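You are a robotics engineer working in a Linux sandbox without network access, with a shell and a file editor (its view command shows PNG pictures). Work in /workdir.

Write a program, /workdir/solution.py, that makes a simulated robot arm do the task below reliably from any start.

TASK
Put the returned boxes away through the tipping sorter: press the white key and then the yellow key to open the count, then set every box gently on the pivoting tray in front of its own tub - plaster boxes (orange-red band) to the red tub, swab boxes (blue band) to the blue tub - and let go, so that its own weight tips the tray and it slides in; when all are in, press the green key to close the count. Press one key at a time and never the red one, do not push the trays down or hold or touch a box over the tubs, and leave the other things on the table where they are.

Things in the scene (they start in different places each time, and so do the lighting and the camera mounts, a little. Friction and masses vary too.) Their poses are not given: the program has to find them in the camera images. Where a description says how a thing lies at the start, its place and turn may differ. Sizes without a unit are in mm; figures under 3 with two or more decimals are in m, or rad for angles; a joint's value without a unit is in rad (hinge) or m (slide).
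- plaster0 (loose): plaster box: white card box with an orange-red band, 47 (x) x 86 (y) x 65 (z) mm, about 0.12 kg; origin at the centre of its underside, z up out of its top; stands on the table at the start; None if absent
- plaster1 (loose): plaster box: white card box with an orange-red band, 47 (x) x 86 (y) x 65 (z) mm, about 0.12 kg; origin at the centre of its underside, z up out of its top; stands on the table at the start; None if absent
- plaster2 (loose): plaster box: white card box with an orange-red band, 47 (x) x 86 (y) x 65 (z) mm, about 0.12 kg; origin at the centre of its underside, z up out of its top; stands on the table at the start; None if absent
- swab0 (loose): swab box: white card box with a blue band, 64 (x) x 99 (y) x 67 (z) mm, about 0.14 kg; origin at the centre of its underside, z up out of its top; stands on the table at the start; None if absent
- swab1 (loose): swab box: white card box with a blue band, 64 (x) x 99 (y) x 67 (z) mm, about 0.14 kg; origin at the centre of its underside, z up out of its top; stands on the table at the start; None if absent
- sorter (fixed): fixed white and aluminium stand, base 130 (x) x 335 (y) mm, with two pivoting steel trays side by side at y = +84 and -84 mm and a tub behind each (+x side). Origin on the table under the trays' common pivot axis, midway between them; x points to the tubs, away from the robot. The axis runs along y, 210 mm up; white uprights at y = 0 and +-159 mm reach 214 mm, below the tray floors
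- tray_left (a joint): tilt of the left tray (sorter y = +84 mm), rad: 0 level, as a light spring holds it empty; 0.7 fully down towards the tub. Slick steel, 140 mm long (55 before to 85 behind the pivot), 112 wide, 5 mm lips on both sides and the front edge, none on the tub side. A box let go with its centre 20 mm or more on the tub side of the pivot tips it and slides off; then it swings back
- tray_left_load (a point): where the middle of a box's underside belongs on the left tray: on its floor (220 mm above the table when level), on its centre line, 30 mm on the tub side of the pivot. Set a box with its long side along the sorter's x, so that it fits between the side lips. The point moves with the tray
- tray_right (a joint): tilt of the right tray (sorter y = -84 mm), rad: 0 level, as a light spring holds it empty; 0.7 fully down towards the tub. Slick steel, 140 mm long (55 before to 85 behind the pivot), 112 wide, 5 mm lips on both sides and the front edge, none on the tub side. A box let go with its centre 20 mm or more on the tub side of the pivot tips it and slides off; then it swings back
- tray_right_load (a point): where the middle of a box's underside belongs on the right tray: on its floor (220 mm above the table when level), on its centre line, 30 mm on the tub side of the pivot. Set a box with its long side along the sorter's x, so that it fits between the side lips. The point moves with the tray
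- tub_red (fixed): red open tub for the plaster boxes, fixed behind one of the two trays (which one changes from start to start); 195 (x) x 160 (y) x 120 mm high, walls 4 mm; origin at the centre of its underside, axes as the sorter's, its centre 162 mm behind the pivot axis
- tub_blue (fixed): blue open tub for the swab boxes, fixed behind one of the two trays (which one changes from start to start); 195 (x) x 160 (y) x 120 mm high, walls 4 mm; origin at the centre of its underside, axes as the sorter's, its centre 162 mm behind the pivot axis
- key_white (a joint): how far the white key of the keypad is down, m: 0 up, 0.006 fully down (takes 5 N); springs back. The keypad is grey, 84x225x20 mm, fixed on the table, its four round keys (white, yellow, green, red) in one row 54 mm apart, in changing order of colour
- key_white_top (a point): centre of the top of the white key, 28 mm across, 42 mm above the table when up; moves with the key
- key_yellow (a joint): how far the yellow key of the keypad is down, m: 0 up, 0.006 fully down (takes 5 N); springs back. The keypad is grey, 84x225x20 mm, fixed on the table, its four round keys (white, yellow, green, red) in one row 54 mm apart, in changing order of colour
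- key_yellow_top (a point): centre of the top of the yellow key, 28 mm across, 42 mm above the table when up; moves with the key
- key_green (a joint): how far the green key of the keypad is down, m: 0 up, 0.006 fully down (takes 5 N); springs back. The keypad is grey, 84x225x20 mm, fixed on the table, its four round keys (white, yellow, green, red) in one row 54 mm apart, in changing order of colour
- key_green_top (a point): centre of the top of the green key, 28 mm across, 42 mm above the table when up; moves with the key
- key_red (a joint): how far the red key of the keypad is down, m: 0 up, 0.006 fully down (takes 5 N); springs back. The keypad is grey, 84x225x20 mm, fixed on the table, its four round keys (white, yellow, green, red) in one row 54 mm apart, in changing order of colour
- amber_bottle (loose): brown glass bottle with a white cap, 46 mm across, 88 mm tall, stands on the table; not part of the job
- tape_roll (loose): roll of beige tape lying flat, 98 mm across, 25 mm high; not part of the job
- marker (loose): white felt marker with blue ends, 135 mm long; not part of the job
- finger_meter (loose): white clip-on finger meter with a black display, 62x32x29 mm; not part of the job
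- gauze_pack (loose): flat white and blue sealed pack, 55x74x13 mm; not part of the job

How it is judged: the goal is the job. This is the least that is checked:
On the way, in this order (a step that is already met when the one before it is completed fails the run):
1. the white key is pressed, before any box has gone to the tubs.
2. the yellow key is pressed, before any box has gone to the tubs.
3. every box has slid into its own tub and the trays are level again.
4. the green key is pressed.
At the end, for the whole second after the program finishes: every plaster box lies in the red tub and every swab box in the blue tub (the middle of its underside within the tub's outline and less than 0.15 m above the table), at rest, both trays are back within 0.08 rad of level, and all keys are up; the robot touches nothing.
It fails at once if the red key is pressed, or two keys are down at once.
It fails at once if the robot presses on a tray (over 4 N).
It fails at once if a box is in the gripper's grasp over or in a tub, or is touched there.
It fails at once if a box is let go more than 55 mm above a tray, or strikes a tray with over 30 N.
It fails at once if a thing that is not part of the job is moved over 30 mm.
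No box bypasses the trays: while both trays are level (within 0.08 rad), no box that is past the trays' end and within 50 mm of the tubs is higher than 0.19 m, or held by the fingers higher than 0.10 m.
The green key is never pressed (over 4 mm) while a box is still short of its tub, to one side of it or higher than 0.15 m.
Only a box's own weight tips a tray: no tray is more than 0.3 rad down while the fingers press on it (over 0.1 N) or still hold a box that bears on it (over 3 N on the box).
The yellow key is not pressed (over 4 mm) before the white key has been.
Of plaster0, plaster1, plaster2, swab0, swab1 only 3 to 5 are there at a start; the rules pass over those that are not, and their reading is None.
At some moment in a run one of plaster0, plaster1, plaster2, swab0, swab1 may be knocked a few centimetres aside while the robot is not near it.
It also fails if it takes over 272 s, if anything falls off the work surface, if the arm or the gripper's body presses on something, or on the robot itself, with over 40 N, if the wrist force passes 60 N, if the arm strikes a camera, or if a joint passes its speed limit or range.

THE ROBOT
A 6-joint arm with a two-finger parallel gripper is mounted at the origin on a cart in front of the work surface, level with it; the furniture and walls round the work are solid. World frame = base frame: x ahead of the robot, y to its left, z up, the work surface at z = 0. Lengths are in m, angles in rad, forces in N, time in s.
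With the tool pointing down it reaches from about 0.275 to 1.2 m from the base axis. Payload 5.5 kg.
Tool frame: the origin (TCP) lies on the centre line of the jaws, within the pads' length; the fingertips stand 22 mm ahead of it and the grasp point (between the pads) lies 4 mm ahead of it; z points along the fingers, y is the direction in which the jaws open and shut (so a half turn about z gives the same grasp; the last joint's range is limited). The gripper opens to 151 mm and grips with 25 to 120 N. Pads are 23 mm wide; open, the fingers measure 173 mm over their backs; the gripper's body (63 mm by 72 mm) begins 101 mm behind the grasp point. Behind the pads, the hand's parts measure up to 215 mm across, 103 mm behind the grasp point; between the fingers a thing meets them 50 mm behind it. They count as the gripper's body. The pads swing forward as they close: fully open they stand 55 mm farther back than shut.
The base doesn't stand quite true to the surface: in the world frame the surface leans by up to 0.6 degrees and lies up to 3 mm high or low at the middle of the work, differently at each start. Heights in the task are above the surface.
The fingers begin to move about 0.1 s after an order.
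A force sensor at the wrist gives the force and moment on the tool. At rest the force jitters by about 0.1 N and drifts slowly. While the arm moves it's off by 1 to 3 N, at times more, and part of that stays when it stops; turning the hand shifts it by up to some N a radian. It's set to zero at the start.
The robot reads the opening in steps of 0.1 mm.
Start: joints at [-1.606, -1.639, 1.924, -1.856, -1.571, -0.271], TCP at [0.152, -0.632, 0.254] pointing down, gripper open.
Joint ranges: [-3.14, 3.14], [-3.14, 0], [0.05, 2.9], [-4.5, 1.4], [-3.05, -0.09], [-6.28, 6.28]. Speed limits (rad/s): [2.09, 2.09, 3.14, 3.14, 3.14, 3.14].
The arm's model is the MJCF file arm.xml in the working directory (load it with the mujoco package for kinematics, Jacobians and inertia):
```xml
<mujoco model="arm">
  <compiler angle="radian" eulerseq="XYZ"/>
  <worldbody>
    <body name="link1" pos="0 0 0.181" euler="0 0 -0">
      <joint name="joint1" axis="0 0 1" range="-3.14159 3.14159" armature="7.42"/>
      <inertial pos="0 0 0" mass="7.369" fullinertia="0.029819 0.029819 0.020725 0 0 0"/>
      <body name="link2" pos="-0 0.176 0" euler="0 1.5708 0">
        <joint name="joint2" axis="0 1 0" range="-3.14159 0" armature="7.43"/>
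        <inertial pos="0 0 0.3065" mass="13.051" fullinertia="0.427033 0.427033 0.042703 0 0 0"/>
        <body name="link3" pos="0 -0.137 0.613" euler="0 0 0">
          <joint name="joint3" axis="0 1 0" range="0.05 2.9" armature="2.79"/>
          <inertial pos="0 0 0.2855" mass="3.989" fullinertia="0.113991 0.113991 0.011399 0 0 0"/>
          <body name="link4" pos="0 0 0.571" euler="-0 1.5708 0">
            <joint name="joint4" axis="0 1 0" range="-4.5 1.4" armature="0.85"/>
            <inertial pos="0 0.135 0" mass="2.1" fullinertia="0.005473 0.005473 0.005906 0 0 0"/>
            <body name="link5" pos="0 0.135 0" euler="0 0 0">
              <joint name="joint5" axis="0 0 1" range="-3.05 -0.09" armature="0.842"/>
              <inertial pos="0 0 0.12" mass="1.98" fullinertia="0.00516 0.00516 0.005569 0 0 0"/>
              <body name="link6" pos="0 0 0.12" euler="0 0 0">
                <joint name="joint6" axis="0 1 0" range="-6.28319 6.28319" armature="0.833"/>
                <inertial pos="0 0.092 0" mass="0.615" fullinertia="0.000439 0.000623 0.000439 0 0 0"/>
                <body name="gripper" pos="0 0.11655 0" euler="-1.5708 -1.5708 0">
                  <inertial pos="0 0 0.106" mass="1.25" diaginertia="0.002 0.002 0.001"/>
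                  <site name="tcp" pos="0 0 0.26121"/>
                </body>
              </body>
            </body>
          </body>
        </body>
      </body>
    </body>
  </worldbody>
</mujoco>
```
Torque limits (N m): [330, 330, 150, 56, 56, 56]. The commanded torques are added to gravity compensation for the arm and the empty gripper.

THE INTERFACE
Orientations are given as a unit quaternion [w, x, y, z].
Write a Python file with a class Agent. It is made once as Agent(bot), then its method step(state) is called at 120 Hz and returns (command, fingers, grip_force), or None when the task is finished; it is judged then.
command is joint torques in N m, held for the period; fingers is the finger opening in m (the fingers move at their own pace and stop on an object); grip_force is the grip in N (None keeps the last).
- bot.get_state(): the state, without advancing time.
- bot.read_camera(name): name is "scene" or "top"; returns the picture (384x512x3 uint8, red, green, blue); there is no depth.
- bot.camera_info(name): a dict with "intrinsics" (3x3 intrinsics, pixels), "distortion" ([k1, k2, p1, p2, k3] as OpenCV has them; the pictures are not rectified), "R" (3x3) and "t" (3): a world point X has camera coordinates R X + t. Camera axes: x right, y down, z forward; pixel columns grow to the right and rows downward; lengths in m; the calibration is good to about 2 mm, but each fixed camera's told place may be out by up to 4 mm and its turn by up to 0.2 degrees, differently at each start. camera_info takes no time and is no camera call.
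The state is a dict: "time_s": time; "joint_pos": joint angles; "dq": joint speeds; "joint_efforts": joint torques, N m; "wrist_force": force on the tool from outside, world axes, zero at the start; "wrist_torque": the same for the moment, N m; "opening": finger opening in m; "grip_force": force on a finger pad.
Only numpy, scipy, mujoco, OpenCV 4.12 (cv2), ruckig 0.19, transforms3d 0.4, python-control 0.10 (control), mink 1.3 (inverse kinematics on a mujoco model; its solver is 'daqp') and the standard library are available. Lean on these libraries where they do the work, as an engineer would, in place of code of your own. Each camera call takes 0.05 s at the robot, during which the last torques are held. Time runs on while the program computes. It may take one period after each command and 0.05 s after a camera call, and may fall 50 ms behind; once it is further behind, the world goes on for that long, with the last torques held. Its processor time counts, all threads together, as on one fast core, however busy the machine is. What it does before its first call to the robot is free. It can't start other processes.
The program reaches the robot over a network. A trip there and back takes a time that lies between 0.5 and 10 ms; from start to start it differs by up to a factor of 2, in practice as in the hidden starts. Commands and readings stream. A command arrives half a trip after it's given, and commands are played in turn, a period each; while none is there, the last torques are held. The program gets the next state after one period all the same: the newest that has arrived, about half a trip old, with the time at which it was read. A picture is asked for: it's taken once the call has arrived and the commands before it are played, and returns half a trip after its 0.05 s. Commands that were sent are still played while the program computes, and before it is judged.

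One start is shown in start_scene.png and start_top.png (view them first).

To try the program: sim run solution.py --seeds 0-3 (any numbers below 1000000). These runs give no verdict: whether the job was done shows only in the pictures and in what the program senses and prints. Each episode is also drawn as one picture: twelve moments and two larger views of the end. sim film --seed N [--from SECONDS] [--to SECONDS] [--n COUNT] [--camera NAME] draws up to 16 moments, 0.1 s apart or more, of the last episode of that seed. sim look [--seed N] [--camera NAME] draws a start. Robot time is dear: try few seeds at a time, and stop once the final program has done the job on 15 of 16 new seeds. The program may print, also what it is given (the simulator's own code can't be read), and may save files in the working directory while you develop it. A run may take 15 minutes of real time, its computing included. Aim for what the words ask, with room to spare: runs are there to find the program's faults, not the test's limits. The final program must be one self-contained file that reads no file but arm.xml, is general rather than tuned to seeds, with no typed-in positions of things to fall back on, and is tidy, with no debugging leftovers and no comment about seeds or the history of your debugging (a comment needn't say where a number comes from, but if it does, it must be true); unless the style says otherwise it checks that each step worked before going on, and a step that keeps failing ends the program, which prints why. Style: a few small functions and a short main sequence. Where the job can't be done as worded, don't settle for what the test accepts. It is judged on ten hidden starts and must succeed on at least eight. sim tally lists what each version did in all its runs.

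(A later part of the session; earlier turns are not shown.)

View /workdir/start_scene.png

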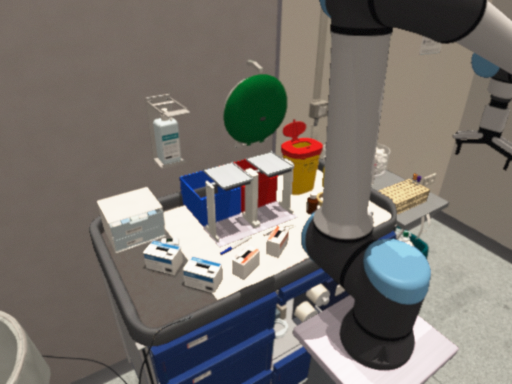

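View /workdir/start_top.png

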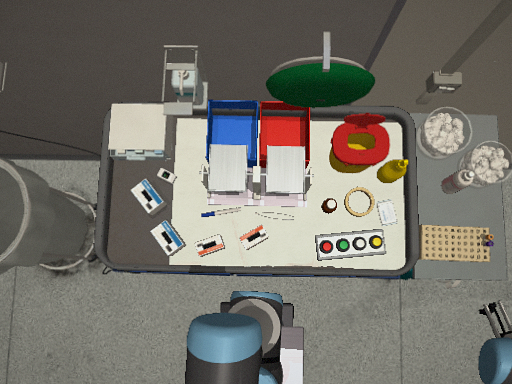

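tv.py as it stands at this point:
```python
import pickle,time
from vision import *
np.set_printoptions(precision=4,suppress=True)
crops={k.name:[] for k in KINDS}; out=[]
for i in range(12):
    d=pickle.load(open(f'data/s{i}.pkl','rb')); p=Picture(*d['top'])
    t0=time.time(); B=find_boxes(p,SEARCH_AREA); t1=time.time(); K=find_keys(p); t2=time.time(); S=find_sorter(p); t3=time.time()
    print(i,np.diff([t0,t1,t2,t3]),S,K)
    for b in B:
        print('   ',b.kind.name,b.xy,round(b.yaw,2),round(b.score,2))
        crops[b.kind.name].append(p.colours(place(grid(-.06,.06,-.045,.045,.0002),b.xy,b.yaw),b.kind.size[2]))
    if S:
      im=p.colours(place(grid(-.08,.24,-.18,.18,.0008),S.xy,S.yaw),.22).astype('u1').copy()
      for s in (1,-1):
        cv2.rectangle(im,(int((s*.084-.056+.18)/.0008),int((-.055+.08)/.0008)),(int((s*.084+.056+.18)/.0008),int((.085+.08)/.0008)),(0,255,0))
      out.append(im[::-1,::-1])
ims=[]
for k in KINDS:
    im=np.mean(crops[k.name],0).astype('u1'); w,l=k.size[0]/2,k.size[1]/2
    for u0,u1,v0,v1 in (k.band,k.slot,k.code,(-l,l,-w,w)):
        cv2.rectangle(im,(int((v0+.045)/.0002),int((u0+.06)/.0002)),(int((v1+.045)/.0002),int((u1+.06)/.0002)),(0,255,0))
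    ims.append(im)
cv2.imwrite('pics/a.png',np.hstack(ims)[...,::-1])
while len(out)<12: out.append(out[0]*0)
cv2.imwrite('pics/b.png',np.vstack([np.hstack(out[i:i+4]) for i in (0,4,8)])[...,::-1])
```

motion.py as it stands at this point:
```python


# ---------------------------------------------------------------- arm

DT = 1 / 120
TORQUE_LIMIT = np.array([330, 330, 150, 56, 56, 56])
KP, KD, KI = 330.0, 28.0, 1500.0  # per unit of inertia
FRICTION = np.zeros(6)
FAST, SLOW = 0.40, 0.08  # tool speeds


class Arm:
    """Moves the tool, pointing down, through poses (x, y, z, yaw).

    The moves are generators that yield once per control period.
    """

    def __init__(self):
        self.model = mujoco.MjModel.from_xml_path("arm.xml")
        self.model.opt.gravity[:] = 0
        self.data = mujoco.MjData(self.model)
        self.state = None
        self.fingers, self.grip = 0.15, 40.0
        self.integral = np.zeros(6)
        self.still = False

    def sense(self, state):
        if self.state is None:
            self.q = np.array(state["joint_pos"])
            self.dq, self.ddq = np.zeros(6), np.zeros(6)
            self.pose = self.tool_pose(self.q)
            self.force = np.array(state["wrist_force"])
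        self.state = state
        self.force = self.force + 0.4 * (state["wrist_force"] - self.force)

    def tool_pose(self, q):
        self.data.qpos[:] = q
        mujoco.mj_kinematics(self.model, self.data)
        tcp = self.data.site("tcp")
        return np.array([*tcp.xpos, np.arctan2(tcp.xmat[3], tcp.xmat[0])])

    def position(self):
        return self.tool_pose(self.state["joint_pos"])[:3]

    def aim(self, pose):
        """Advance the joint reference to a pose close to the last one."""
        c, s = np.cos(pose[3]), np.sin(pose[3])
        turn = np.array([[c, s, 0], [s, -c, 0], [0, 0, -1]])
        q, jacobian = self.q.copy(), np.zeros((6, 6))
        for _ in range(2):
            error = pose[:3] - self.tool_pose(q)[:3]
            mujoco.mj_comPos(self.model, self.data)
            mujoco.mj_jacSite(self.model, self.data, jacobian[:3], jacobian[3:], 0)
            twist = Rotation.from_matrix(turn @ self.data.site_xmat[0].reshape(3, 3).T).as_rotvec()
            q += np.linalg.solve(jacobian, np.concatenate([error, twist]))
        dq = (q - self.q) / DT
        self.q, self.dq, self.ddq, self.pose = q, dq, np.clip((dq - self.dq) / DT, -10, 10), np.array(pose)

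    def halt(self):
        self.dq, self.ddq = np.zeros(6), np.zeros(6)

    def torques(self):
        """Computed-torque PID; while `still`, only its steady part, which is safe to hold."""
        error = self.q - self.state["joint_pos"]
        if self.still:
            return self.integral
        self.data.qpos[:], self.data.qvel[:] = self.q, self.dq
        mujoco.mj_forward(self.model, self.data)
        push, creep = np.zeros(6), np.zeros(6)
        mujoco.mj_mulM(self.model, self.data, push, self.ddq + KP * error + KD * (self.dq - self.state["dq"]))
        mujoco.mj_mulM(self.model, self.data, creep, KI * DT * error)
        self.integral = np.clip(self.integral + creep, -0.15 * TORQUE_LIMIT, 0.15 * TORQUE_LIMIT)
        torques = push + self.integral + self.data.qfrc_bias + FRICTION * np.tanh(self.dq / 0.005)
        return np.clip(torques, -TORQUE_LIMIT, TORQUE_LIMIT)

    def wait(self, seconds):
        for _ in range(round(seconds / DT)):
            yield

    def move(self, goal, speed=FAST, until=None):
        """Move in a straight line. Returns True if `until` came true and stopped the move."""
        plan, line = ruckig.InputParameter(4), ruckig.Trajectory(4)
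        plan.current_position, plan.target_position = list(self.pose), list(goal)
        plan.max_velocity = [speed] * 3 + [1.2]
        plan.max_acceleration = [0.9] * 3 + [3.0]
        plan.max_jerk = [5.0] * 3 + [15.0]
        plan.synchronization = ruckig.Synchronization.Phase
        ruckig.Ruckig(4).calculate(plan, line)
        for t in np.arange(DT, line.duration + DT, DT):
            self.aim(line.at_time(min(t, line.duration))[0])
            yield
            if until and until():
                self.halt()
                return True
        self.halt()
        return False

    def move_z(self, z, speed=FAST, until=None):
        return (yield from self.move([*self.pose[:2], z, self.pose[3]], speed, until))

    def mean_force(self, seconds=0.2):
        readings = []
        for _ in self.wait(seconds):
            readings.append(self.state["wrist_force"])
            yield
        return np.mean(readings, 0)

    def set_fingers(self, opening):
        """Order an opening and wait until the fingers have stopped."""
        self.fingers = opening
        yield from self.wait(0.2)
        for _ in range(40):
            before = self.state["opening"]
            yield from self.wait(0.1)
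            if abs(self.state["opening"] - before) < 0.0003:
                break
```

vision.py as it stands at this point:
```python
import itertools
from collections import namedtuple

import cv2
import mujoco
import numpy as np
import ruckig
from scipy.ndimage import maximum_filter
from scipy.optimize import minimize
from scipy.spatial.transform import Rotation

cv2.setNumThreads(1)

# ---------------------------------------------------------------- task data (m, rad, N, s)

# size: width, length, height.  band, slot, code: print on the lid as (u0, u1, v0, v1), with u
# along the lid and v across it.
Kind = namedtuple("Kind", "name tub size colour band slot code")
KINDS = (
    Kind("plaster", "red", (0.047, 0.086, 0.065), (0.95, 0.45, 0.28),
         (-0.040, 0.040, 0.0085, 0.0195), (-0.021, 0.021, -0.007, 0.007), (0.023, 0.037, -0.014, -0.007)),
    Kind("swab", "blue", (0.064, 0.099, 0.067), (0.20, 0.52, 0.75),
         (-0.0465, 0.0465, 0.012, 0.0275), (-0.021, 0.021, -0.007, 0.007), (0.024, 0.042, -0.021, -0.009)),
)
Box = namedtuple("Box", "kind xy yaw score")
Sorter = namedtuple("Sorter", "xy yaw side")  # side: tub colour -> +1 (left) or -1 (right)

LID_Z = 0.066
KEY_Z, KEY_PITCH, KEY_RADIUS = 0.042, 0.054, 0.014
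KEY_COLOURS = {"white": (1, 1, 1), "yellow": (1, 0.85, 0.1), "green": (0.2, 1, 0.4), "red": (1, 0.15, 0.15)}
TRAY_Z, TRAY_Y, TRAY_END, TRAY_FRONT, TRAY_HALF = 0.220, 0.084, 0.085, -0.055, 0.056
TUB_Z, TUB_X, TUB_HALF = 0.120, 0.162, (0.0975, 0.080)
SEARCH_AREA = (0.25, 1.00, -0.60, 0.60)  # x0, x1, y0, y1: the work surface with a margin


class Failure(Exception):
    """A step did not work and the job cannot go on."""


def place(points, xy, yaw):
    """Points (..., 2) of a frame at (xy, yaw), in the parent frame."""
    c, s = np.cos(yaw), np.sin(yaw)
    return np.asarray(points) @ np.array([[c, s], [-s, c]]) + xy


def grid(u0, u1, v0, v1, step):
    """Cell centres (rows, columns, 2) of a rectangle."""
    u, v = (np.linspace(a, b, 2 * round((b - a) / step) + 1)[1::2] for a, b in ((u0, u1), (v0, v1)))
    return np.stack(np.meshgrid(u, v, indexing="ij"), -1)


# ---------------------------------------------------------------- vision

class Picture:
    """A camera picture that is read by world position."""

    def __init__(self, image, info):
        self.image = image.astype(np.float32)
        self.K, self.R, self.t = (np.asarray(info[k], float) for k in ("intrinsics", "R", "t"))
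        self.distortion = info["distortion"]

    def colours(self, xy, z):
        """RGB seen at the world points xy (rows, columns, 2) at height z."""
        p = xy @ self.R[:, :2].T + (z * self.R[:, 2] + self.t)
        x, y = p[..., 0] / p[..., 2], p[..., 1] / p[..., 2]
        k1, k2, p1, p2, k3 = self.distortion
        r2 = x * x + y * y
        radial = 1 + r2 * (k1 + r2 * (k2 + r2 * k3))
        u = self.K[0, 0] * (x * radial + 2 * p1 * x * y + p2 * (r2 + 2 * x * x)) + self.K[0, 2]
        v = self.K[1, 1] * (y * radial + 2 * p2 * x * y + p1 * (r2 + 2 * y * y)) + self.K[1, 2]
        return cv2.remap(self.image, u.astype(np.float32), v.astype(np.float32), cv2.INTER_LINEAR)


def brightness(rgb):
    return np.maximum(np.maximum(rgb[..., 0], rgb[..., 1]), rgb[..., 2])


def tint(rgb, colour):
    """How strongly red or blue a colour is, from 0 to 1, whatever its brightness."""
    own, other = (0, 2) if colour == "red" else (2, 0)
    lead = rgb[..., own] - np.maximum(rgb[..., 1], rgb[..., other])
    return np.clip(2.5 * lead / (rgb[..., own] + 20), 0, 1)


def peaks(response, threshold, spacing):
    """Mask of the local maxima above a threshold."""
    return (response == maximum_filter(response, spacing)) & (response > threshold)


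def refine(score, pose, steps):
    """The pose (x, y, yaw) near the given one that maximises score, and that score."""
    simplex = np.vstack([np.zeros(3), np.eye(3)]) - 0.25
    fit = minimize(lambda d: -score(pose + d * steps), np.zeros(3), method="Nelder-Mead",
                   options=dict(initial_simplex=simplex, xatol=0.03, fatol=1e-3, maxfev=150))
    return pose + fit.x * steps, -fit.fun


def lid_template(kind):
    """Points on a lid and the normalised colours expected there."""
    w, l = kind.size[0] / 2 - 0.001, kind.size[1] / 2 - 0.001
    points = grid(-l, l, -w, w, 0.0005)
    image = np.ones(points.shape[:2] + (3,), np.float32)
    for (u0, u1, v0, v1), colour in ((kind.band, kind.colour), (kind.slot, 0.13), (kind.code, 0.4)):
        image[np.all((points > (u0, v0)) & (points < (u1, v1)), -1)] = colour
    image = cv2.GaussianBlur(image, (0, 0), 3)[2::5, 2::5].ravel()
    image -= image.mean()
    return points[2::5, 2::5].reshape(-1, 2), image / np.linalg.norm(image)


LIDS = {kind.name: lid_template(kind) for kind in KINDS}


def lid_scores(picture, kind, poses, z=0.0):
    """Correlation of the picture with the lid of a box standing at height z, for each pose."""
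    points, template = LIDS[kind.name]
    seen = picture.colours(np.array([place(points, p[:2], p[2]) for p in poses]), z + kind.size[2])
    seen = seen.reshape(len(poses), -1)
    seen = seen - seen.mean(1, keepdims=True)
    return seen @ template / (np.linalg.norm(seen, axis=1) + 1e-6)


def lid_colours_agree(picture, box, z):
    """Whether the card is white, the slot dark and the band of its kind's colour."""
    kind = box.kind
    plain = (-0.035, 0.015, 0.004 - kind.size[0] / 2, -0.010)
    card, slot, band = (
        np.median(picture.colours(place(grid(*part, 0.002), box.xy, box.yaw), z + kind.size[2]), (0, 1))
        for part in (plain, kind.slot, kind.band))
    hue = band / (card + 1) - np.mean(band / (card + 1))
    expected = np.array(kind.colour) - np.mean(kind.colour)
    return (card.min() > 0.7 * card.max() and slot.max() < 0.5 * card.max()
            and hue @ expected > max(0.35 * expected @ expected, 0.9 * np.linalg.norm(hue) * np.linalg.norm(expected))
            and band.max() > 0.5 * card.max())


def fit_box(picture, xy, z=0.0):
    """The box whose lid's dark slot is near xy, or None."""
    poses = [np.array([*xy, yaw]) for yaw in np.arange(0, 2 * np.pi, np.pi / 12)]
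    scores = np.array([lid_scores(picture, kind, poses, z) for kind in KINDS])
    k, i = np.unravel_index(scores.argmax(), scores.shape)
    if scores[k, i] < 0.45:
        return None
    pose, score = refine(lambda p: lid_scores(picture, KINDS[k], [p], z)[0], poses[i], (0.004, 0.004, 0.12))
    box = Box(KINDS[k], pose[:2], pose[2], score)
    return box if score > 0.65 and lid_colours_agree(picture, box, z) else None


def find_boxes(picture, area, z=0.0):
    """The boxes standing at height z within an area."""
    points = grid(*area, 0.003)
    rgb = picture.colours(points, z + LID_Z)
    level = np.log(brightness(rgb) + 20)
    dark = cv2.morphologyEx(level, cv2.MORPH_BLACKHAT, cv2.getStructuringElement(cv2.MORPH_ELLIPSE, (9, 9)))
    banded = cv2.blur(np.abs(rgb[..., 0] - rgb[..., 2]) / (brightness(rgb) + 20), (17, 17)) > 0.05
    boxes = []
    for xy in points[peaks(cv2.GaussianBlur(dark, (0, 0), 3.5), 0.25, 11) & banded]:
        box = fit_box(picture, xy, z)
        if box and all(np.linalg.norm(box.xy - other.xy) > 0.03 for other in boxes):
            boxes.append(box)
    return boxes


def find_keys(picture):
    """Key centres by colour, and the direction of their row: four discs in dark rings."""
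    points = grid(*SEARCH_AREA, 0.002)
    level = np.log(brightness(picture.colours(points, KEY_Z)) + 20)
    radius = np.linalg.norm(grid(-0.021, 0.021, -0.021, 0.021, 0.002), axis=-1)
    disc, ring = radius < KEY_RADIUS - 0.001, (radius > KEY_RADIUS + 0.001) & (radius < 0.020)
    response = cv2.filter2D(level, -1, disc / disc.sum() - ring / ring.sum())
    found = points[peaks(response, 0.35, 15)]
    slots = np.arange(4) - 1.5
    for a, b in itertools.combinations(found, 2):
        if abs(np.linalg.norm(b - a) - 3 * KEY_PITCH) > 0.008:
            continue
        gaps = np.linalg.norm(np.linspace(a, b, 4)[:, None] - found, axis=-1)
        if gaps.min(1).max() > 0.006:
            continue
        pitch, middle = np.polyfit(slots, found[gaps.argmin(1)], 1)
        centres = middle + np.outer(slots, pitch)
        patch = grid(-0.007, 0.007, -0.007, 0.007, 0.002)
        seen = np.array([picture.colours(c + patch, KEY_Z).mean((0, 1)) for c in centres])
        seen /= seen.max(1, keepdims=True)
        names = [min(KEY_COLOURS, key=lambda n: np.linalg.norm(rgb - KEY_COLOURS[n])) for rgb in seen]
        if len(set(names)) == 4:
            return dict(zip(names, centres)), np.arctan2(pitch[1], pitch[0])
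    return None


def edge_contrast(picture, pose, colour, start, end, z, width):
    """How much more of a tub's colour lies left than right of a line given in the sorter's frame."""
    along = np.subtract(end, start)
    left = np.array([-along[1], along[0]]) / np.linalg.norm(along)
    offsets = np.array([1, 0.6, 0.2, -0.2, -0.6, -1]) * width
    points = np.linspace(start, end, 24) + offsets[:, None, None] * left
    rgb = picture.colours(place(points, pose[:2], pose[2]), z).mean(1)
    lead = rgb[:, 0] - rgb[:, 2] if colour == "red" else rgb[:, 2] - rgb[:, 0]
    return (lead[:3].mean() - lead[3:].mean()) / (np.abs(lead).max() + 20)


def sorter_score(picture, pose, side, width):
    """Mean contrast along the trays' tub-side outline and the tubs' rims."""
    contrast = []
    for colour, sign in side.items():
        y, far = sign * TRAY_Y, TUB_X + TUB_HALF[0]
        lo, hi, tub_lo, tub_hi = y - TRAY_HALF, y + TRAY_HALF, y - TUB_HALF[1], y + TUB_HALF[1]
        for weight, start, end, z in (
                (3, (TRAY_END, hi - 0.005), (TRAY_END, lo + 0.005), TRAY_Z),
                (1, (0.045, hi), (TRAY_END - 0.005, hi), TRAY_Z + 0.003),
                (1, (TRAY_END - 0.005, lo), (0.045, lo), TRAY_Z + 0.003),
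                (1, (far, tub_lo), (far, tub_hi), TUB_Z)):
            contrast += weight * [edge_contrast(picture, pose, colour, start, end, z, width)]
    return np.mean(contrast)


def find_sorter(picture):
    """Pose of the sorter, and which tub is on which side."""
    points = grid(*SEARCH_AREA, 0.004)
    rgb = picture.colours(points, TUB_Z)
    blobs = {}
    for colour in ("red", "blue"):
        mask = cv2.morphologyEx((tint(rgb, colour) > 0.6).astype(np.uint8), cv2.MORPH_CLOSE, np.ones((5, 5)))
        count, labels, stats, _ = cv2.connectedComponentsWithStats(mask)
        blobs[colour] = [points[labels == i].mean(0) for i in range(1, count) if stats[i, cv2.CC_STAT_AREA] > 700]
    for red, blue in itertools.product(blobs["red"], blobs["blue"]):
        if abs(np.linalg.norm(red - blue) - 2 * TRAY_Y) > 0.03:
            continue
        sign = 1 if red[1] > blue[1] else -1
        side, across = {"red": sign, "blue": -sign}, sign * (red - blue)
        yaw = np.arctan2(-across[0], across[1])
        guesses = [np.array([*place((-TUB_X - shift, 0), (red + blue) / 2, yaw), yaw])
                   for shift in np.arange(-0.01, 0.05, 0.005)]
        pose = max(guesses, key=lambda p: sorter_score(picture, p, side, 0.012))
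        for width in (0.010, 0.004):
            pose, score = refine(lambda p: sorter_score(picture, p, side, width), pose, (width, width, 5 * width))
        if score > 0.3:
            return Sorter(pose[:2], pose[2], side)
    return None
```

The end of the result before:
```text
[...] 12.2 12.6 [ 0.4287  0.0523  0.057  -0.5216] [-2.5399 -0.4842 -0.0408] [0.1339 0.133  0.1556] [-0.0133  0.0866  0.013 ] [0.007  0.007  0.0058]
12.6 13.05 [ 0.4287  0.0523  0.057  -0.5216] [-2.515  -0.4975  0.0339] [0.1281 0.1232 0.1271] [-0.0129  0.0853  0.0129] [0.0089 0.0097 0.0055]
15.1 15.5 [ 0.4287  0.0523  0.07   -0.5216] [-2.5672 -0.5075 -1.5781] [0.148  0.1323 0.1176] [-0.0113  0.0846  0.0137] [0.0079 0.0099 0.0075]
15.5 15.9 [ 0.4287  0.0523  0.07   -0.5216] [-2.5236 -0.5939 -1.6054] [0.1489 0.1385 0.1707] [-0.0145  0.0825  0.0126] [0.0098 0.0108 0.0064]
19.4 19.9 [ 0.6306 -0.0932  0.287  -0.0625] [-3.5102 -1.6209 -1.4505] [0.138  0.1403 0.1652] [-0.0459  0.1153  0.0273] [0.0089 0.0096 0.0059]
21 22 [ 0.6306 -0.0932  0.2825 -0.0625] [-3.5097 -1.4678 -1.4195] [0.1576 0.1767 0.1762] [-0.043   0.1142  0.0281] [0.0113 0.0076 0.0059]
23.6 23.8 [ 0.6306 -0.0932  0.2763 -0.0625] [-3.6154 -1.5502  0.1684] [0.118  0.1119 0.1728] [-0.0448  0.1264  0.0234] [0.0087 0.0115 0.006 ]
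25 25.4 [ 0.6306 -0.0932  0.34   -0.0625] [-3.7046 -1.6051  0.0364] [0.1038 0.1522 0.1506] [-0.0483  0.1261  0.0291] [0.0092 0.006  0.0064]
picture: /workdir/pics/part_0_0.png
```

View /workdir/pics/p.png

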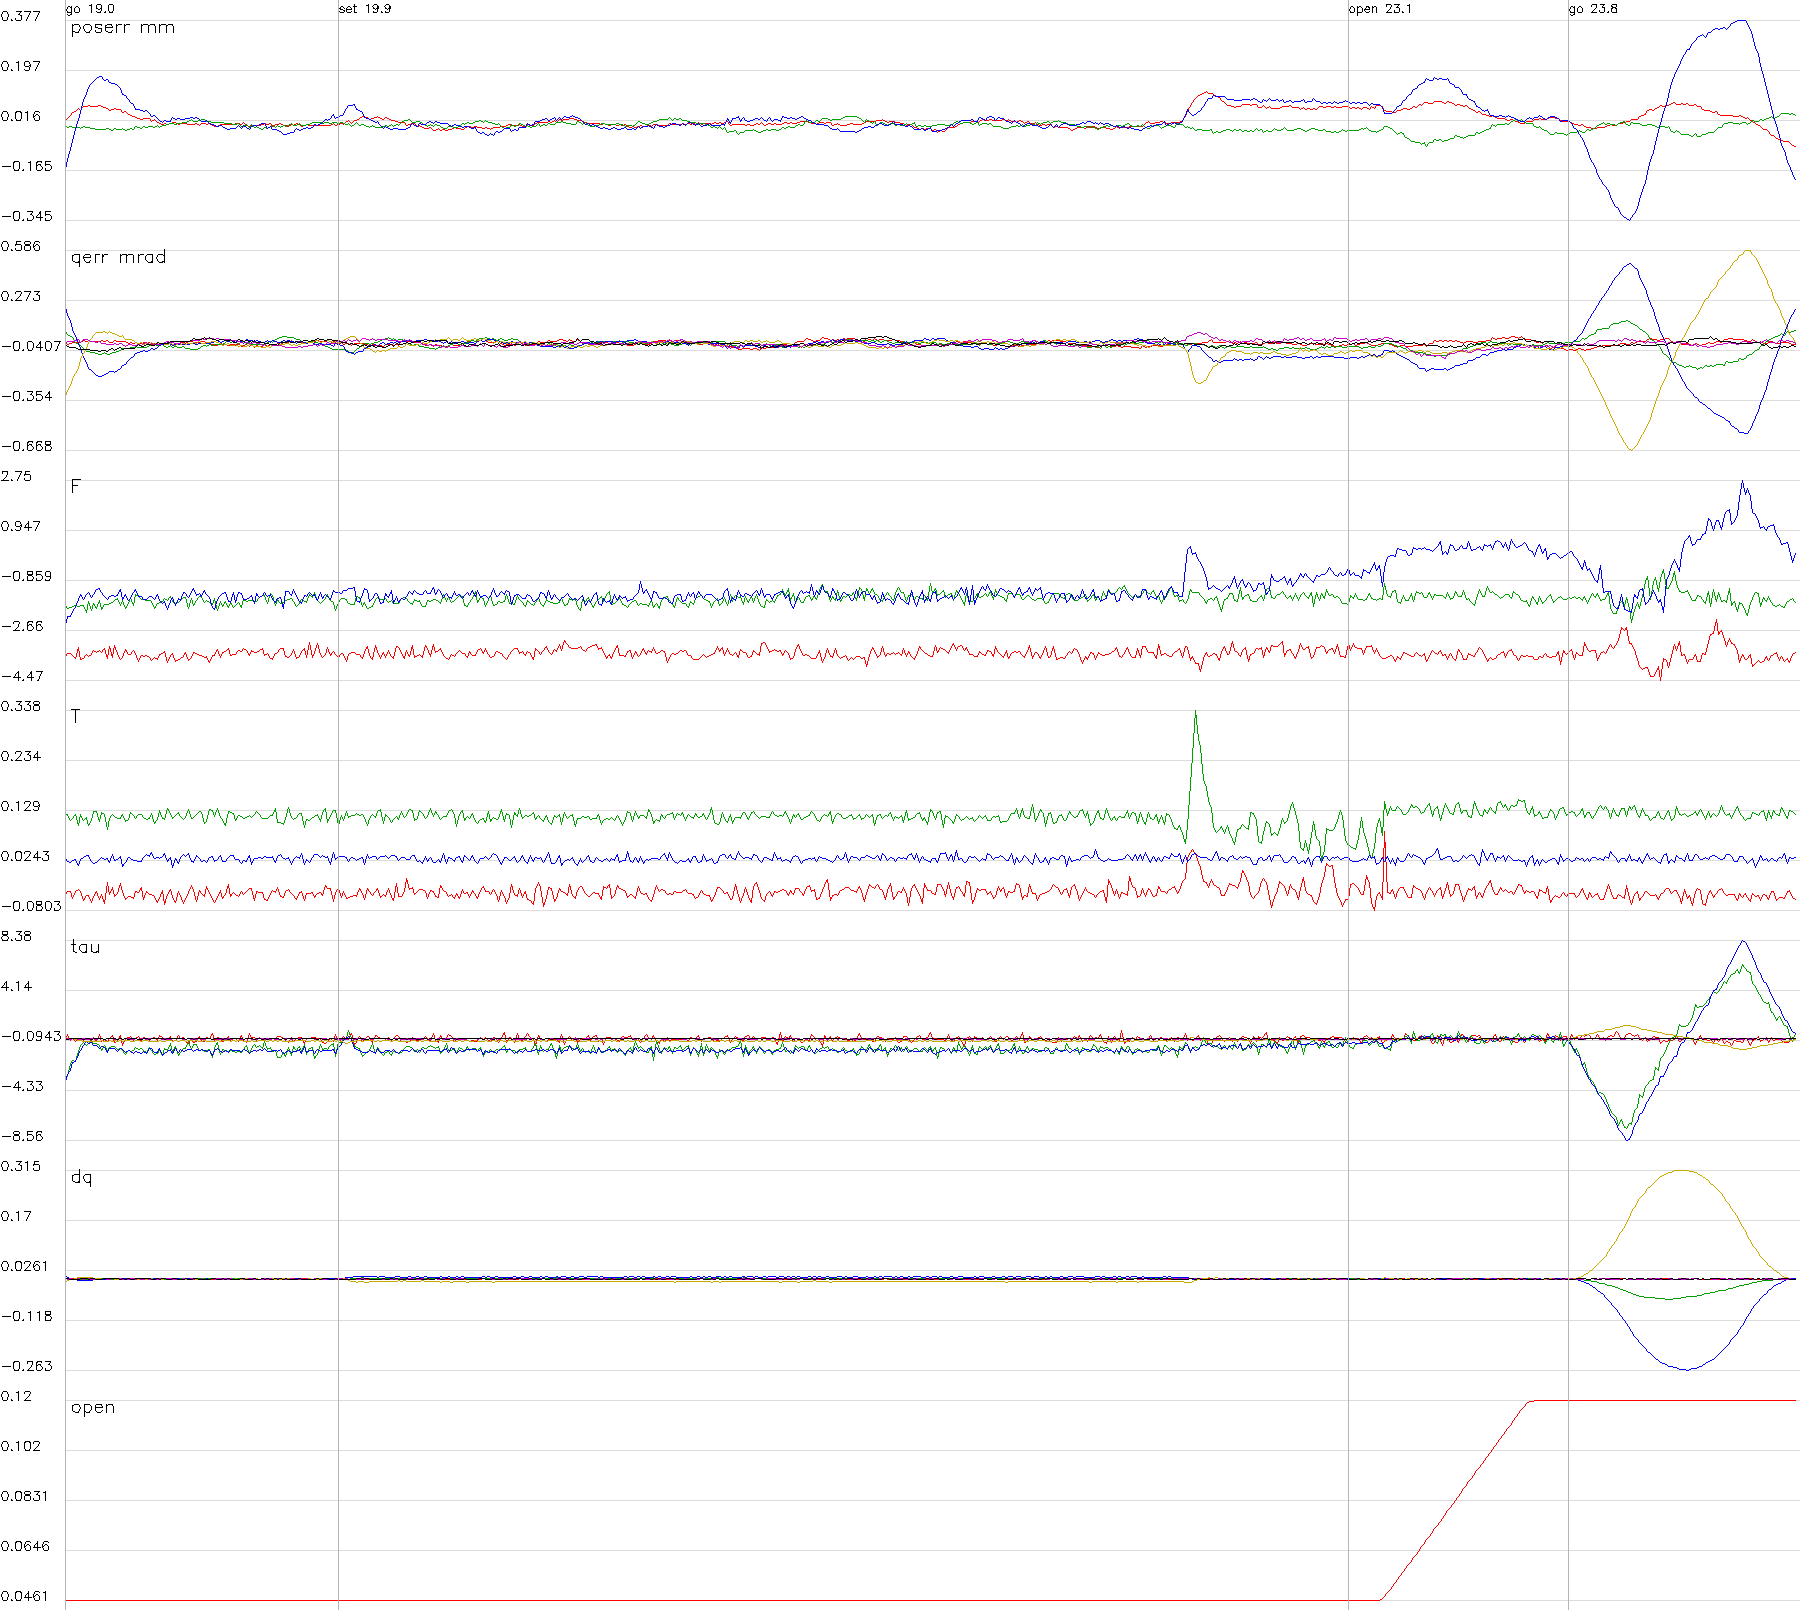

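```bash
cd /workdir; python tv.py | grep -E " 0\.6[0-9]$"
python - <<'E'
s=open('motion.py').read()
s=s.replace("FRICTION = np.zeros(6)\n","").replace(" + FRICTION * np.tanh(self.dq / 0.005)","")
s=s.replace('''            self.force = np.array(state["wrist_force"])
''','''            self.lean = Rotation.from_matrix(self.data.site_xmat[0].reshape(3, 3) @ down(self.pose[3]).T).as_rotvec()
            self.force = np.array(state["wrist_force"])
''')
s=s.replace('''        c, s = np.cos(pose[3]), np.sin(pose[3])
        turn = np.array([[c, s, 0], [s, -c, 0], [0, 0, -1]])
''','''        self.lean *= 0.99  # the tool's lean at the start fades out
        turn = Rotation.from_rotvec(self.lean).as_matrix() @ down(pose[3])
''')
s=s.replace('''class Arm:''','''def down(yaw):
    """Orientation of the tool pointing down, its x axis (across the jaws) at the given yaw."""
    c, s = np.cos(yaw), np.sin(yaw)
    return np.array([[c, s, 0], [s, -c, 0], [0, 0, -1]])


class Arm:''')
s=s[:s.index("    def mean_force")]+'''    def wrench(self, seconds=0.2):
        """Let the arm settle, then return the mean wrist force and moment."""
        yield from self.wait(0.3)
        readings = []
        for _ in self.wait(seconds):
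            readings.append([self.state["wrist_force"], self.state["wrist_torque"]])
            yield
        return np.mean(readings, 0)

    def feel_down(self, z, speed, limit):
        """Go down to z, but stop and return True once the upward force exceeds the limit."""
        return (yield from self.move_z(z, speed, lambda: self.force[2] > limit))

    def set_fingers(self, opening):
        """Order an opening and wait until the fingers have stopped."""
        self.fingers = opening
        yield from self.wait(0.2)
        for _ in range(40):
            before = self.state["opening"]
            yield from self.wait(0.1)
            if abs(self.state["opening"] - before) < 0.0003:
                break

    def close_gently(self, width):
        """Close slowly on something of the given width."""
        while self.fingers > width - 0.004:
            self.fingers -= 0.035 * DT
            yield
        yield from self.set_fingers(0.0)
'''
open('motion.py','w').write(s)
E
cat > main.py <<'E'


# ---------------------------------------------------------------- planning

TIP = 0.022  # shut fingertips ahead of the TCP
FINGER_LINK = 0.080  # length of the links on which the pads swing
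FINGER_THICKNESS, PAD_HALF, KNUCKLE = 0.011, 0.0115, 0.032  # KNUCKLE: the hand's reach beyond an open pad
GRIP_Z = 0.038  # fingertips above the underside of a held box
CARRY_Z = 0.33  # TCP height at which a held box clears the sorter
LOOK_POSE = (0.36, -0.42, CARRY_Z, 0.0)  # keeps the arm out of the top camera's view of the work
LOAD_X = 0.033  # box centre beyond the pivot: the load point, plus a little to be sure of tipping


def tip_ahead(opening):
    """How far the fingertips stand ahead of the TCP at an opening."""
    return TIP - FINGER_LINK + np.sqrt(FINGER_LINK ** 2 - (opening / 2) ** 2)


def nearest_turn(yaw, near):
    """The grasp yaw, or the same turned by a half turn, that lies nearest to `near`."""
    return near + (yaw - near + np.pi / 2) % np.pi - np.pi / 2


def local(points, xy, yaw):
    """Inverse of place."""
    return place(np.subtract(points, xy), 0, -yaw)


def footprint(box):
    w, l = box.kind.size[0] / 2, box.kind.size[1] / 2
    return place(grid(-l, l, -w, w, 0.002).reshape(-1, 2), box.xy, box.yaw)


def finger_room(box, boxes):
    """The free width beside a box, on its tighter side, where the fingers go down."""
    room = 0.05
    for other in boxes:
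        if other is not box:
            u, v = np.abs(local(footprint(other), box.xy, box.yaw)).T
            room = (v[u < PAD_HALF + 0.008] - box.kind.size[0] / 2).min(initial=room)
    return room


def stand_off(xy, yaw, opening, sorter):
    """The point nearest xy above which the hand can go up and down well clear of the sorter."""
    reach = opening / 2 + KNUCKLE
    hand = place(grid(-0.036, 0.036, -reach, reach, 0.004).reshape(-1, 2), xy, yaw)
    x, y = local(hand, sorter.xy, sorter.yaw).T
    side = np.sign(y.mean())
    back, out = x.max() - (TRAY_FRONT - 0.025), SORTER_HALF + 0.025 - (side * y).min()
    shift = (-max(back, 0), 0) if back < out else (0, side * max(out, 0))
    return place(shift, xy, sorter.yaw)


def on_table(box, sorter):
    """Whether a box seen at table height is outside the sorter and its tubs."""
    x, y = local(box.xy, sorter.xy, sorter.yaw)
    return x < TRAY_FRONT or abs(y) > SORTER_HALF


def tray_changed(picture, reference, sorter, colour):
    """Whether a tray looks different from when it was empty and level."""
    points = grid(TRAY_FRONT + 0.006, TRAY_END - 0.004, 0.008 - TRAY_HALF, TRAY_HALF - 0.008, 0.003)
    points = place(points + (0, sorter.side[colour] * TRAY_Y), sorter.xy, sorter.yaw)
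    now, before = (p.colours(points, TRAY_Z) for p in (picture, reference))
    change = np.abs(now / np.median(now) - before / np.median(before)).max(-1)
    print('tray', colour, np.percentile(change, [50, 95, 99]).round(3), np.median(now) / np.median(before))  #DBG
    return np.mean(change > 0.25) > 0.03


# ---------------------------------------------------------------- the job

class Agent:
    def __init__(self, bot):
        self.bot, self.arm = bot, Arm()
        self.camera = bot.camera_info("top")
        self.job = self.run()

    def step(self, state):
        self.arm.sense(state)
        try:
            next(self.job)
        except StopIteration:
            return None
        except Failure as failure:
            print("Stopped:", failure)
            return None
        return self.arm.torques(), self.arm.fingers, self.arm.grip

    def run(self):
        yield from self.survey()
        yield from self.press("white")
        yield from self.press("yellow")
        yield from self.put_boxes_away()
        yield from self.press("green")
        print("Done: all boxes are put away and the count is closed.")

    def look(self, read):
        """Take a top picture with the arm out of the way; return it and what `read` makes of it."""
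        arm = self.arm
        yield from arm.move_z(CARRY_Z)
        yield from arm.move(LOOK_POSE)
        yield from arm.wait(0.5)
        arm.still = True
        yield
        picture = Picture(self.bot.read_camera("top"), self.camera)
        result = read(picture)
        yield from arm.wait(2 * DT)
        arm.still = False
        return picture, result

    def table_boxes(self, picture):
        return [box for box in find_boxes(picture, SEARCH_AREA) if on_table(box, self.sorter)]

    def survey(self):
        """Find the keys, the sorter and the boxes."""
        for _ in range(3):
            picture = Picture(self.bot.read_camera("top"), self.camera)
            self.keys, self.sorter = find_keys(picture), find_sorter(picture)
            if self.keys and self.sorter:
                break
            yield from self.arm.wait(0.5)
        else:
            raise Failure("cannot find the " + ("sorter" if self.keys else "keypad"))
        self.reference, boxes = yield from self.look(self.table_boxes)
        self.to_do = Counter(box.kind.name for box in boxes)

    def press(self, colour):
        """Press a key with the shut fingertips, checking by its stroke that it went fully down."""
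        arm, top = self.arm, KEY_Z + TIP
        arm.fingers = 0.0
        for offset in ((0, 0), (0.005, 0), (-0.005, 0)):
            yield from arm.move([*(self.keys[colour] + offset), 0.2, 0.0])
            yield from arm.set_fingers(0.0)
            yield from arm.move_z(top + 0.012, 0.2)
            rest = (yield from arm.wrench())[0, 2]
            yield from arm.feel_down(top - 0.012, 0.008, rest + 0.9)
            touched = arm.position()[2]
            bottomed = yield from arm.feel_down(touched - 0.012, 0.008, rest + 8)
            stroke = touched - arm.position()[2]
            print('key', colour, round(touched - top, 4), round(stroke, 4), bottomed)  #DBG
            yield from arm.wait(0.2)
            yield from arm.move_z(0.2, 0.2)
            if bottomed and stroke > 0.0045:
                return
        raise Failure(f"the {colour} key does not go down")

    def put_boxes_away(self):
        """Look afresh before each box, since one may have been knocked aside."""
        misses = 0
        while misses < 4:
            boxes = yield from self.check_progress()
            if not boxes:
                return
            box = max(boxes, key=lambda b: finger_room(b, boxes))
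            offset = yield from self.pick(box, finger_room(box, boxes))
            if offset is None:
                misses += 1
                continue
            yield from self.set_on_tray(box.kind, offset)
            self.to_do[box.kind.name] -= 1
            misses = 0
        raise Failure("cannot get a good grasp of the next box")

    def check_progress(self):
        """The boxes on the table, once the trays are clear and no box is unaccounted for."""
        for _ in range(5):
            picture, boxes = yield from self.look(self.table_boxes)
            print('t=%.1f' % self.arm.state['time_s'], [(b.kind.name[0], *(b.xy * 1e3).round().astype(int).tolist(), round(float(b.yaw), 2), round(float(b.score), 2)) for b in boxes])  #DBG
            seen = Counter(box.kind.name for box in boxes)
            blocked = [c for c in self.sorter.side if tray_changed(picture, self.reference, self.sorter, c)]
            if not blocked and not self.to_do - seen:
                self.to_do = seen
                return boxes
            yield from self.arm.wait(1.0)
        raise Failure(f"the tray of the {blocked[0]} tub is not empty and level" if blocked else
                      "a box that was on the table is no longer seen standing there")

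    def pick(self, box, room):
        """Lift a box. Returns its offset along the tool's x axis, or None if it was left standing."""
        arm, (width, _, height) = self.arm, box.kind.size
        opening = width + np.clip(room - FINGER_THICKNESS, 0.010, 0.034)
        yaw = nearest_turn(box.yaw, self.sorter.yaw)
        hover, grasp = height + 0.014 + tip_ahead(opening), GRIP_Z + tip_ahead(width)
        way = stand_off(box.xy, yaw, opening, self.sorter)
        print('pick', box.kind.name, box.xy.round(3), 'room', round(room, 3), 'standoff', (way - box.xy).round(3))  #DBG
        arm.fingers = opening
        yield from arm.move([*way, CARRY_Z, yaw])
        yield from arm.move_z(hover)
        yield from arm.move([*box.xy, hover, yaw], SLOW)
        offset = yield from self.grasp(grasp, width)
        if offset is None:
            yield from arm.set_fingers(opening)
        yield from arm.move_z(hover, SLOW)
        yield from arm.move([*way, hover, yaw], SLOW)
        yield from arm.move_z(CARRY_Z)
        return offset

    def grasp(self, z, width):
        """Go down to z, grip and weigh the box. Returns its offset in the grasp, or None if that is bad."""
        arm = self.arm
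        rest = (yield from arm.wrench())[0, 2]
        if (yield from arm.feel_down(z, 0.025, rest + 3)):
            print("A finger met something on the way down; looking again.")
            return None
        empty = yield from arm.wrench(0.5)
        yield from arm.close_gently(width)
        if abs(arm.state["opening"] - width) > 0.005:
            print("The fingers did not close on the box's width; looking again.")
            return None
        yield from arm.move_z(z + 0.006, 0.02)
        force, moment = (yield from arm.wrench(0.5)) - empty
        weight = -force[2]
        offset = moment @ down(arm.pose[3])[:, 1] / -max(weight, 0.5)
        print('weight', round(weight, 2), 'offset', round(offset, 4), 'cross', round(moment @ down(arm.pose[3])[:, 0] / weight, 4), force.round(2), 'open', arm.state['opening'])  #DBG
        if weight > 0.5 and abs(offset) < 0.014:
            return offset
        print("The box hangs off centre or did not come up; setting it down again.")
        yield from arm.move_z(z, 0.01)
        return None

    def set_on_tray(self, kind, offset):
        """Lower the held box until it just touches its tray, and let go."""
        arm, sorter = self.arm, self.sorter
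        xy = place((LOAD_X, sorter.side[kind.tub] * TRAY_Y), sorter.xy, sorter.yaw)
        level = TRAY_Z + GRIP_Z + tip_ahead(kind.size[0])
        yield from arm.move([*xy, CARRY_Z, sorter.yaw])
        if abs(arm.state["opening"] - kind.size[0]) > 0.005:
            raise Failure("the box slipped out of the fingers")
        yield from arm.move_z(level + 0.010, SLOW)
        w0 = yield from arm.wrench(0.5)  #DBG
        rest = (yield from arm.wrench())[0, 2]
        if not (yield from arm.feel_down(level - 0.012, 0.004, rest + 0.8)):
            raise Failure("the tray is not where it was seen")
        print('touch', round(arm.position()[2] - level, 4))  #DBG
        yield from arm.set_fingers(0.13)
        w0 = w0 - (yield from arm.wrench(0.5)); print('release weight', w0[0].round(2), 'offset', round(w0[1] @ down(arm.pose[3])[:, 1] / w0[0, 2], 4))  #DBG
        yield from arm.move_z(CARRY_Z, 0.2)
E
cat > dbg.py <<'E'

import pickle as _pk, hashlib as _hl
_A = Agent
class _Bot:
    def __init__(s,b): s.b=b; s.pics=[]
    def camera_info(s,n): return s.b.camera_info(n)
    def read_camera(s,n):
        im=s.b.read_camera(n); s.pics.append(im); return im
class Agent(_A):
    def __init__(s,bot):
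        super().__init__(_Bot(bot)); s.log=[]
    def step(s,st):
        r=super().step(st); a=s.arm
        if r is None:
            k=list(s.keys.values())[0]; name='%d_%d'%(s.sorter.xy[1]*1e4,k[1]*1e3); name=_hl.md5(s.bot.pics[0].tobytes()).hexdigest()[:5]
            _pk.dump(s.log,open(f'/workdir/data/log_{name}.pkl','wb')); _pk.dump((s.bot.pics,s.camera),open(f'/workdir/data/pics_{name}.pkl','wb')); print('LOG',name)
            return None
        g=s.job; names=[]
        while g is not None: names.append(g.gi_code.co_name); g=g.gi_yieldfrom
        tag=[n for n in names if n not in('move','move_z','wait','set_fingers','wrench','feel_down','close_gently')][-1]
        s.log.append(dict(st,q=a.q,pose=a.pose,pos=a.position(),tau=r[0],tag=tag))
        return r
E
sed -i 's/from collections import namedtuple/from collections import Counter, namedtuple/; s/^TUB_Z, TUB_X/SORTER_HALF = 0.170\nTUB_Z, TUB_X/; s/return dict(zip(names, centres)), np.arctan2(pitch\[1\], pitch\[0\])/return dict(zip(names, centres))/; s/Key centres by colour, and the direction of their row: four discs in dark rings./Key centres by colour: a row of four discs in dark rings./; s/score > 0.65 and/score > 0.72 and/' vision.py
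cat vision.py motion.py main.py dbg.py > dev.py; sim run dev.py --seeds 2-3
```

```text
    plaster [0.7542 0.2007] 3.34 0.67
    swab [0.7525 0.1621] 3.51 0.66
    plaster [0.7644 0.1627] 3.44 0.65
    swab [0.7524 0.1712] 3.47 0.66
seed 2: ran (135.7 s, 1.13 s of it while the program computed)
  peaks (forces smoothed over 0.04 s; joint_speed as a share of its limit): {'wrist_N': 10.8, 'joint_speed': 0.54}
  printed:
    key white -0.0032 0.006 True
    key yellow -0.0028 0.006 True
    t=19.4 [('p', 415, 313, 0.69, 0.95), ('p', 422, 172, 4.13, 0.95), ('s', 422, -80, 1.36, 0.94), ('s', 427, 20, 3.06, 0.92), ('p', 535, 413, 4.12, 0.94)]
    tray red [0.01  0.022 0.028] 0.998083
    tray blue [0.01  0.021 0.028] 0.9977022
    pick plaster [0.415 0.313] room 0.05 standoff [0. 0.]
    weight 1.34 offset -0.0075 cross 0.0015 [ 0.    0.06 -1.34] open 0.046104
    touch -0.0018
    release weight [-0.16 -0.01 -1.34] offset -0.0041
    t=41.4 [('p', 422, 172, 4.12, 0.95), ('s', 422, -80, 1.36, 0.94), ('s', 427, 20, 3.06, 0.92), ('p', 535, 413, 4.12, 0.94)]
    tray red [0.01  0.022 0.031] 1.001256
    tray blue [0.01  0.023 0.029] 1.0010813
    pick plaster [0.422 0.172] room 0.05 standoff [0. 0.]
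    weight 1.2 offset -0.0068 cross 0.0054 [ 0.1   0.05 -1.2 ] open 0.046104
    touch -0.0008
    release weight [ 0.02 -0.07 -1.02] offset -0.004
    t=62.7 [('s', 402, 54, 3.07, 0.92), ('s', 422, -80, 1.36, 0.94), ('p', 535, 413, 4.12, 0.94)]
    tray red [0.01  0.022 0.03 ] 0.9945519
    tray blue [0.01  0.022 0.028] 0.99445283
    pick swab [ 0.422 -0.08 ] room 0.05 standoff [0. 0.]
    weight 1.12 offset -0.005 cross -0.0021 [ 0.03  0.06 -1.12] open 0.06328
    touch 0.0022
    release weight [-0.24 -0.15 -1.05] offset -0.0034
    t=83.5 [('s', 402, 54, 3.07, 0.92), ('p', 535, 413, 4.12, 0.94)]
    tray red [0.01  0.024 0.029] 0.98751736
    tray blue [0.01  0.023 0.028] 0.9878893
    pick swab [0.402 0.054] room 0.05 standoff [0. 0.]
    weight 1.36 offset -0.0063 cross 0.0027 [-0.04 -0.   -1.36] open 0.06339299999999999
    touch 0.001
    release weight [ 0.04 -0.13 -1.24] offset -0.0028
    t=104.1 [('p', 535, 413, 4.12, 0.94)]
    tray red [0.01  0.022 0.032] 0.9789073
    tray blue [0.01  0.022 0.033] 0.9790657
    pick plaster [0.535 0.413] room 0.05 standoff [0. 0.]
    weight 1.08 offset -0.0069 cross 0.0038 [-0.01 -0.05 -1.08] open 0.046104
    touch -0.0027
    release weight [-0.25  0.11 -1.16] offset -0.0072
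    t=126.8 []
    tray red [0.01  0.022 0.029] 0.9783041
    tray blue [0.01  0.023 0.03 ] 0.97783303
    key green -0.0035 0.006 True
    Done: all boxes are put away and the count is closed.
    LOG 507f0
seed 3: ran (133.77 s, 1.2 s of it while the program computed)
  peaks (forces smoothed over 0.04 s; joint_speed as a share of its limit): {'wrist_N': 10.84, 'joint_speed': 0.61}
  printed:
    key white -0.0051 0.006 True
    key yellow -0.0049 0.0061 True
    t=19.6 [('s', 422, 386, 1.97, 0.91), ('p', 426, 227, 5.3, 0.94), ('p', 429, 31, 3.07, 0.92), ('p', 434, -113, 5.04, 0.93), ('s', 534, 318, 3.64, 0.92)]
    tray red [0.01  0.023 0.031] 0.9972837
    tray blue [0.01  0.022 0.028] 0.9970264
    pick swab [0.422 0.386] room 0.05 standoff [0. 0.]
    weight 1.47 offset -0.0058 cross 0.0043 [ 0.02 -0.1  -1.47] open 0.06328
    touch 0.0012
    release weight [-0.01  0.08 -1.59] offset -0.0049
    t=41.2 [('p', 426, 227, 5.3, 0.94), ('p', 430, 31, 3.07, 0.92), ('p', 434, -113, 5.04, 0.93), ('s', 534, 318, 3.64, 0.92)]
    tray red [0.01  0.022 0.031] 0.9994764
    tray blue [0.01  0.022 0.028] 0.9992614
    pick plaster [0.426 0.227] room 0.05 standoff [0. 0.]
    weight 1.48 offset -0.0042 cross 0.0027 [-0.01  0.01 -1.48] open 0.045877999999999995
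    touch 0.0022
    release weight [ 0.03 -0.02 -1.41] offset -0.0084
    t=62.4 [('p', 430, 31, 3.07, 0.92), ('p', 434, -113, 5.04, 0.93), ('s', 533, 318, 3.64, 0.92)]
    tray red [0.01  0.023 0.03 ] 0.9970982
    tray blue [0.01  0.023 0.028] 0.99658376
    pick plaster [0.43  0.031] room 0.05 standoff [0. 0.]
    weight 1.41 offset -0.0055 cross 0.0024 [ 0.17  0.03 -1.41] open 0.045877999999999995
    touch 0.0026
    release weight [ 0.17  0.11 -1.11] offset -0.0073
    t=82.7 [('p', 434, -113, 5.04, 0.93), ('s', 534, 318, 3.64, 0.92)]
    tray red [0.01  0.023 0.03 ] 0.992271
    tray blue [0.01  0.022 0.029] 0.9908376
    pick plaster [ 0.434 -0.113] room 0.05 standoff [0. 0.]
    weight 0.87 offset -0.0013 cross 0.0056 [-0.02  0.15 -0.87] open 0.045877999999999995
    touch 0.0028
    release weight [-0.01  0.03 -0.9 ] offset -0.0091
    t=103.3 [('s', 534, 318, 3.64, 0.92)]
    tray red [0.01  0.023 0.029] 0.98917836
    tray blue [0.01  0.023 0.029] 0.9879807
    pick swab [0.534 0.318] room 0.05 standoff [0. 0.]
    weight 1.18 offset -0.0013 cross 0.0026 [-0.05  0.18 -1.18] open 0.06328
    touch 0.0004
    release weight [ 0.11 -0.13 -0.99] offset -0.003
    t=124.8 []
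    tray red [0.01  0.023 0.03 ] 0.9898165
    tray blue [0.01  0.022 0.029] 0.9889366
    key green -0.0047 0.006 True
    Done: all boxes are put away and the count is closed.
    LOG 64983
seed 2 drawn, picture: /workdir/pics/film_15_2.png
seed 3 drawn, picture: /workdir/pics/film_15_3.png
2 run
```

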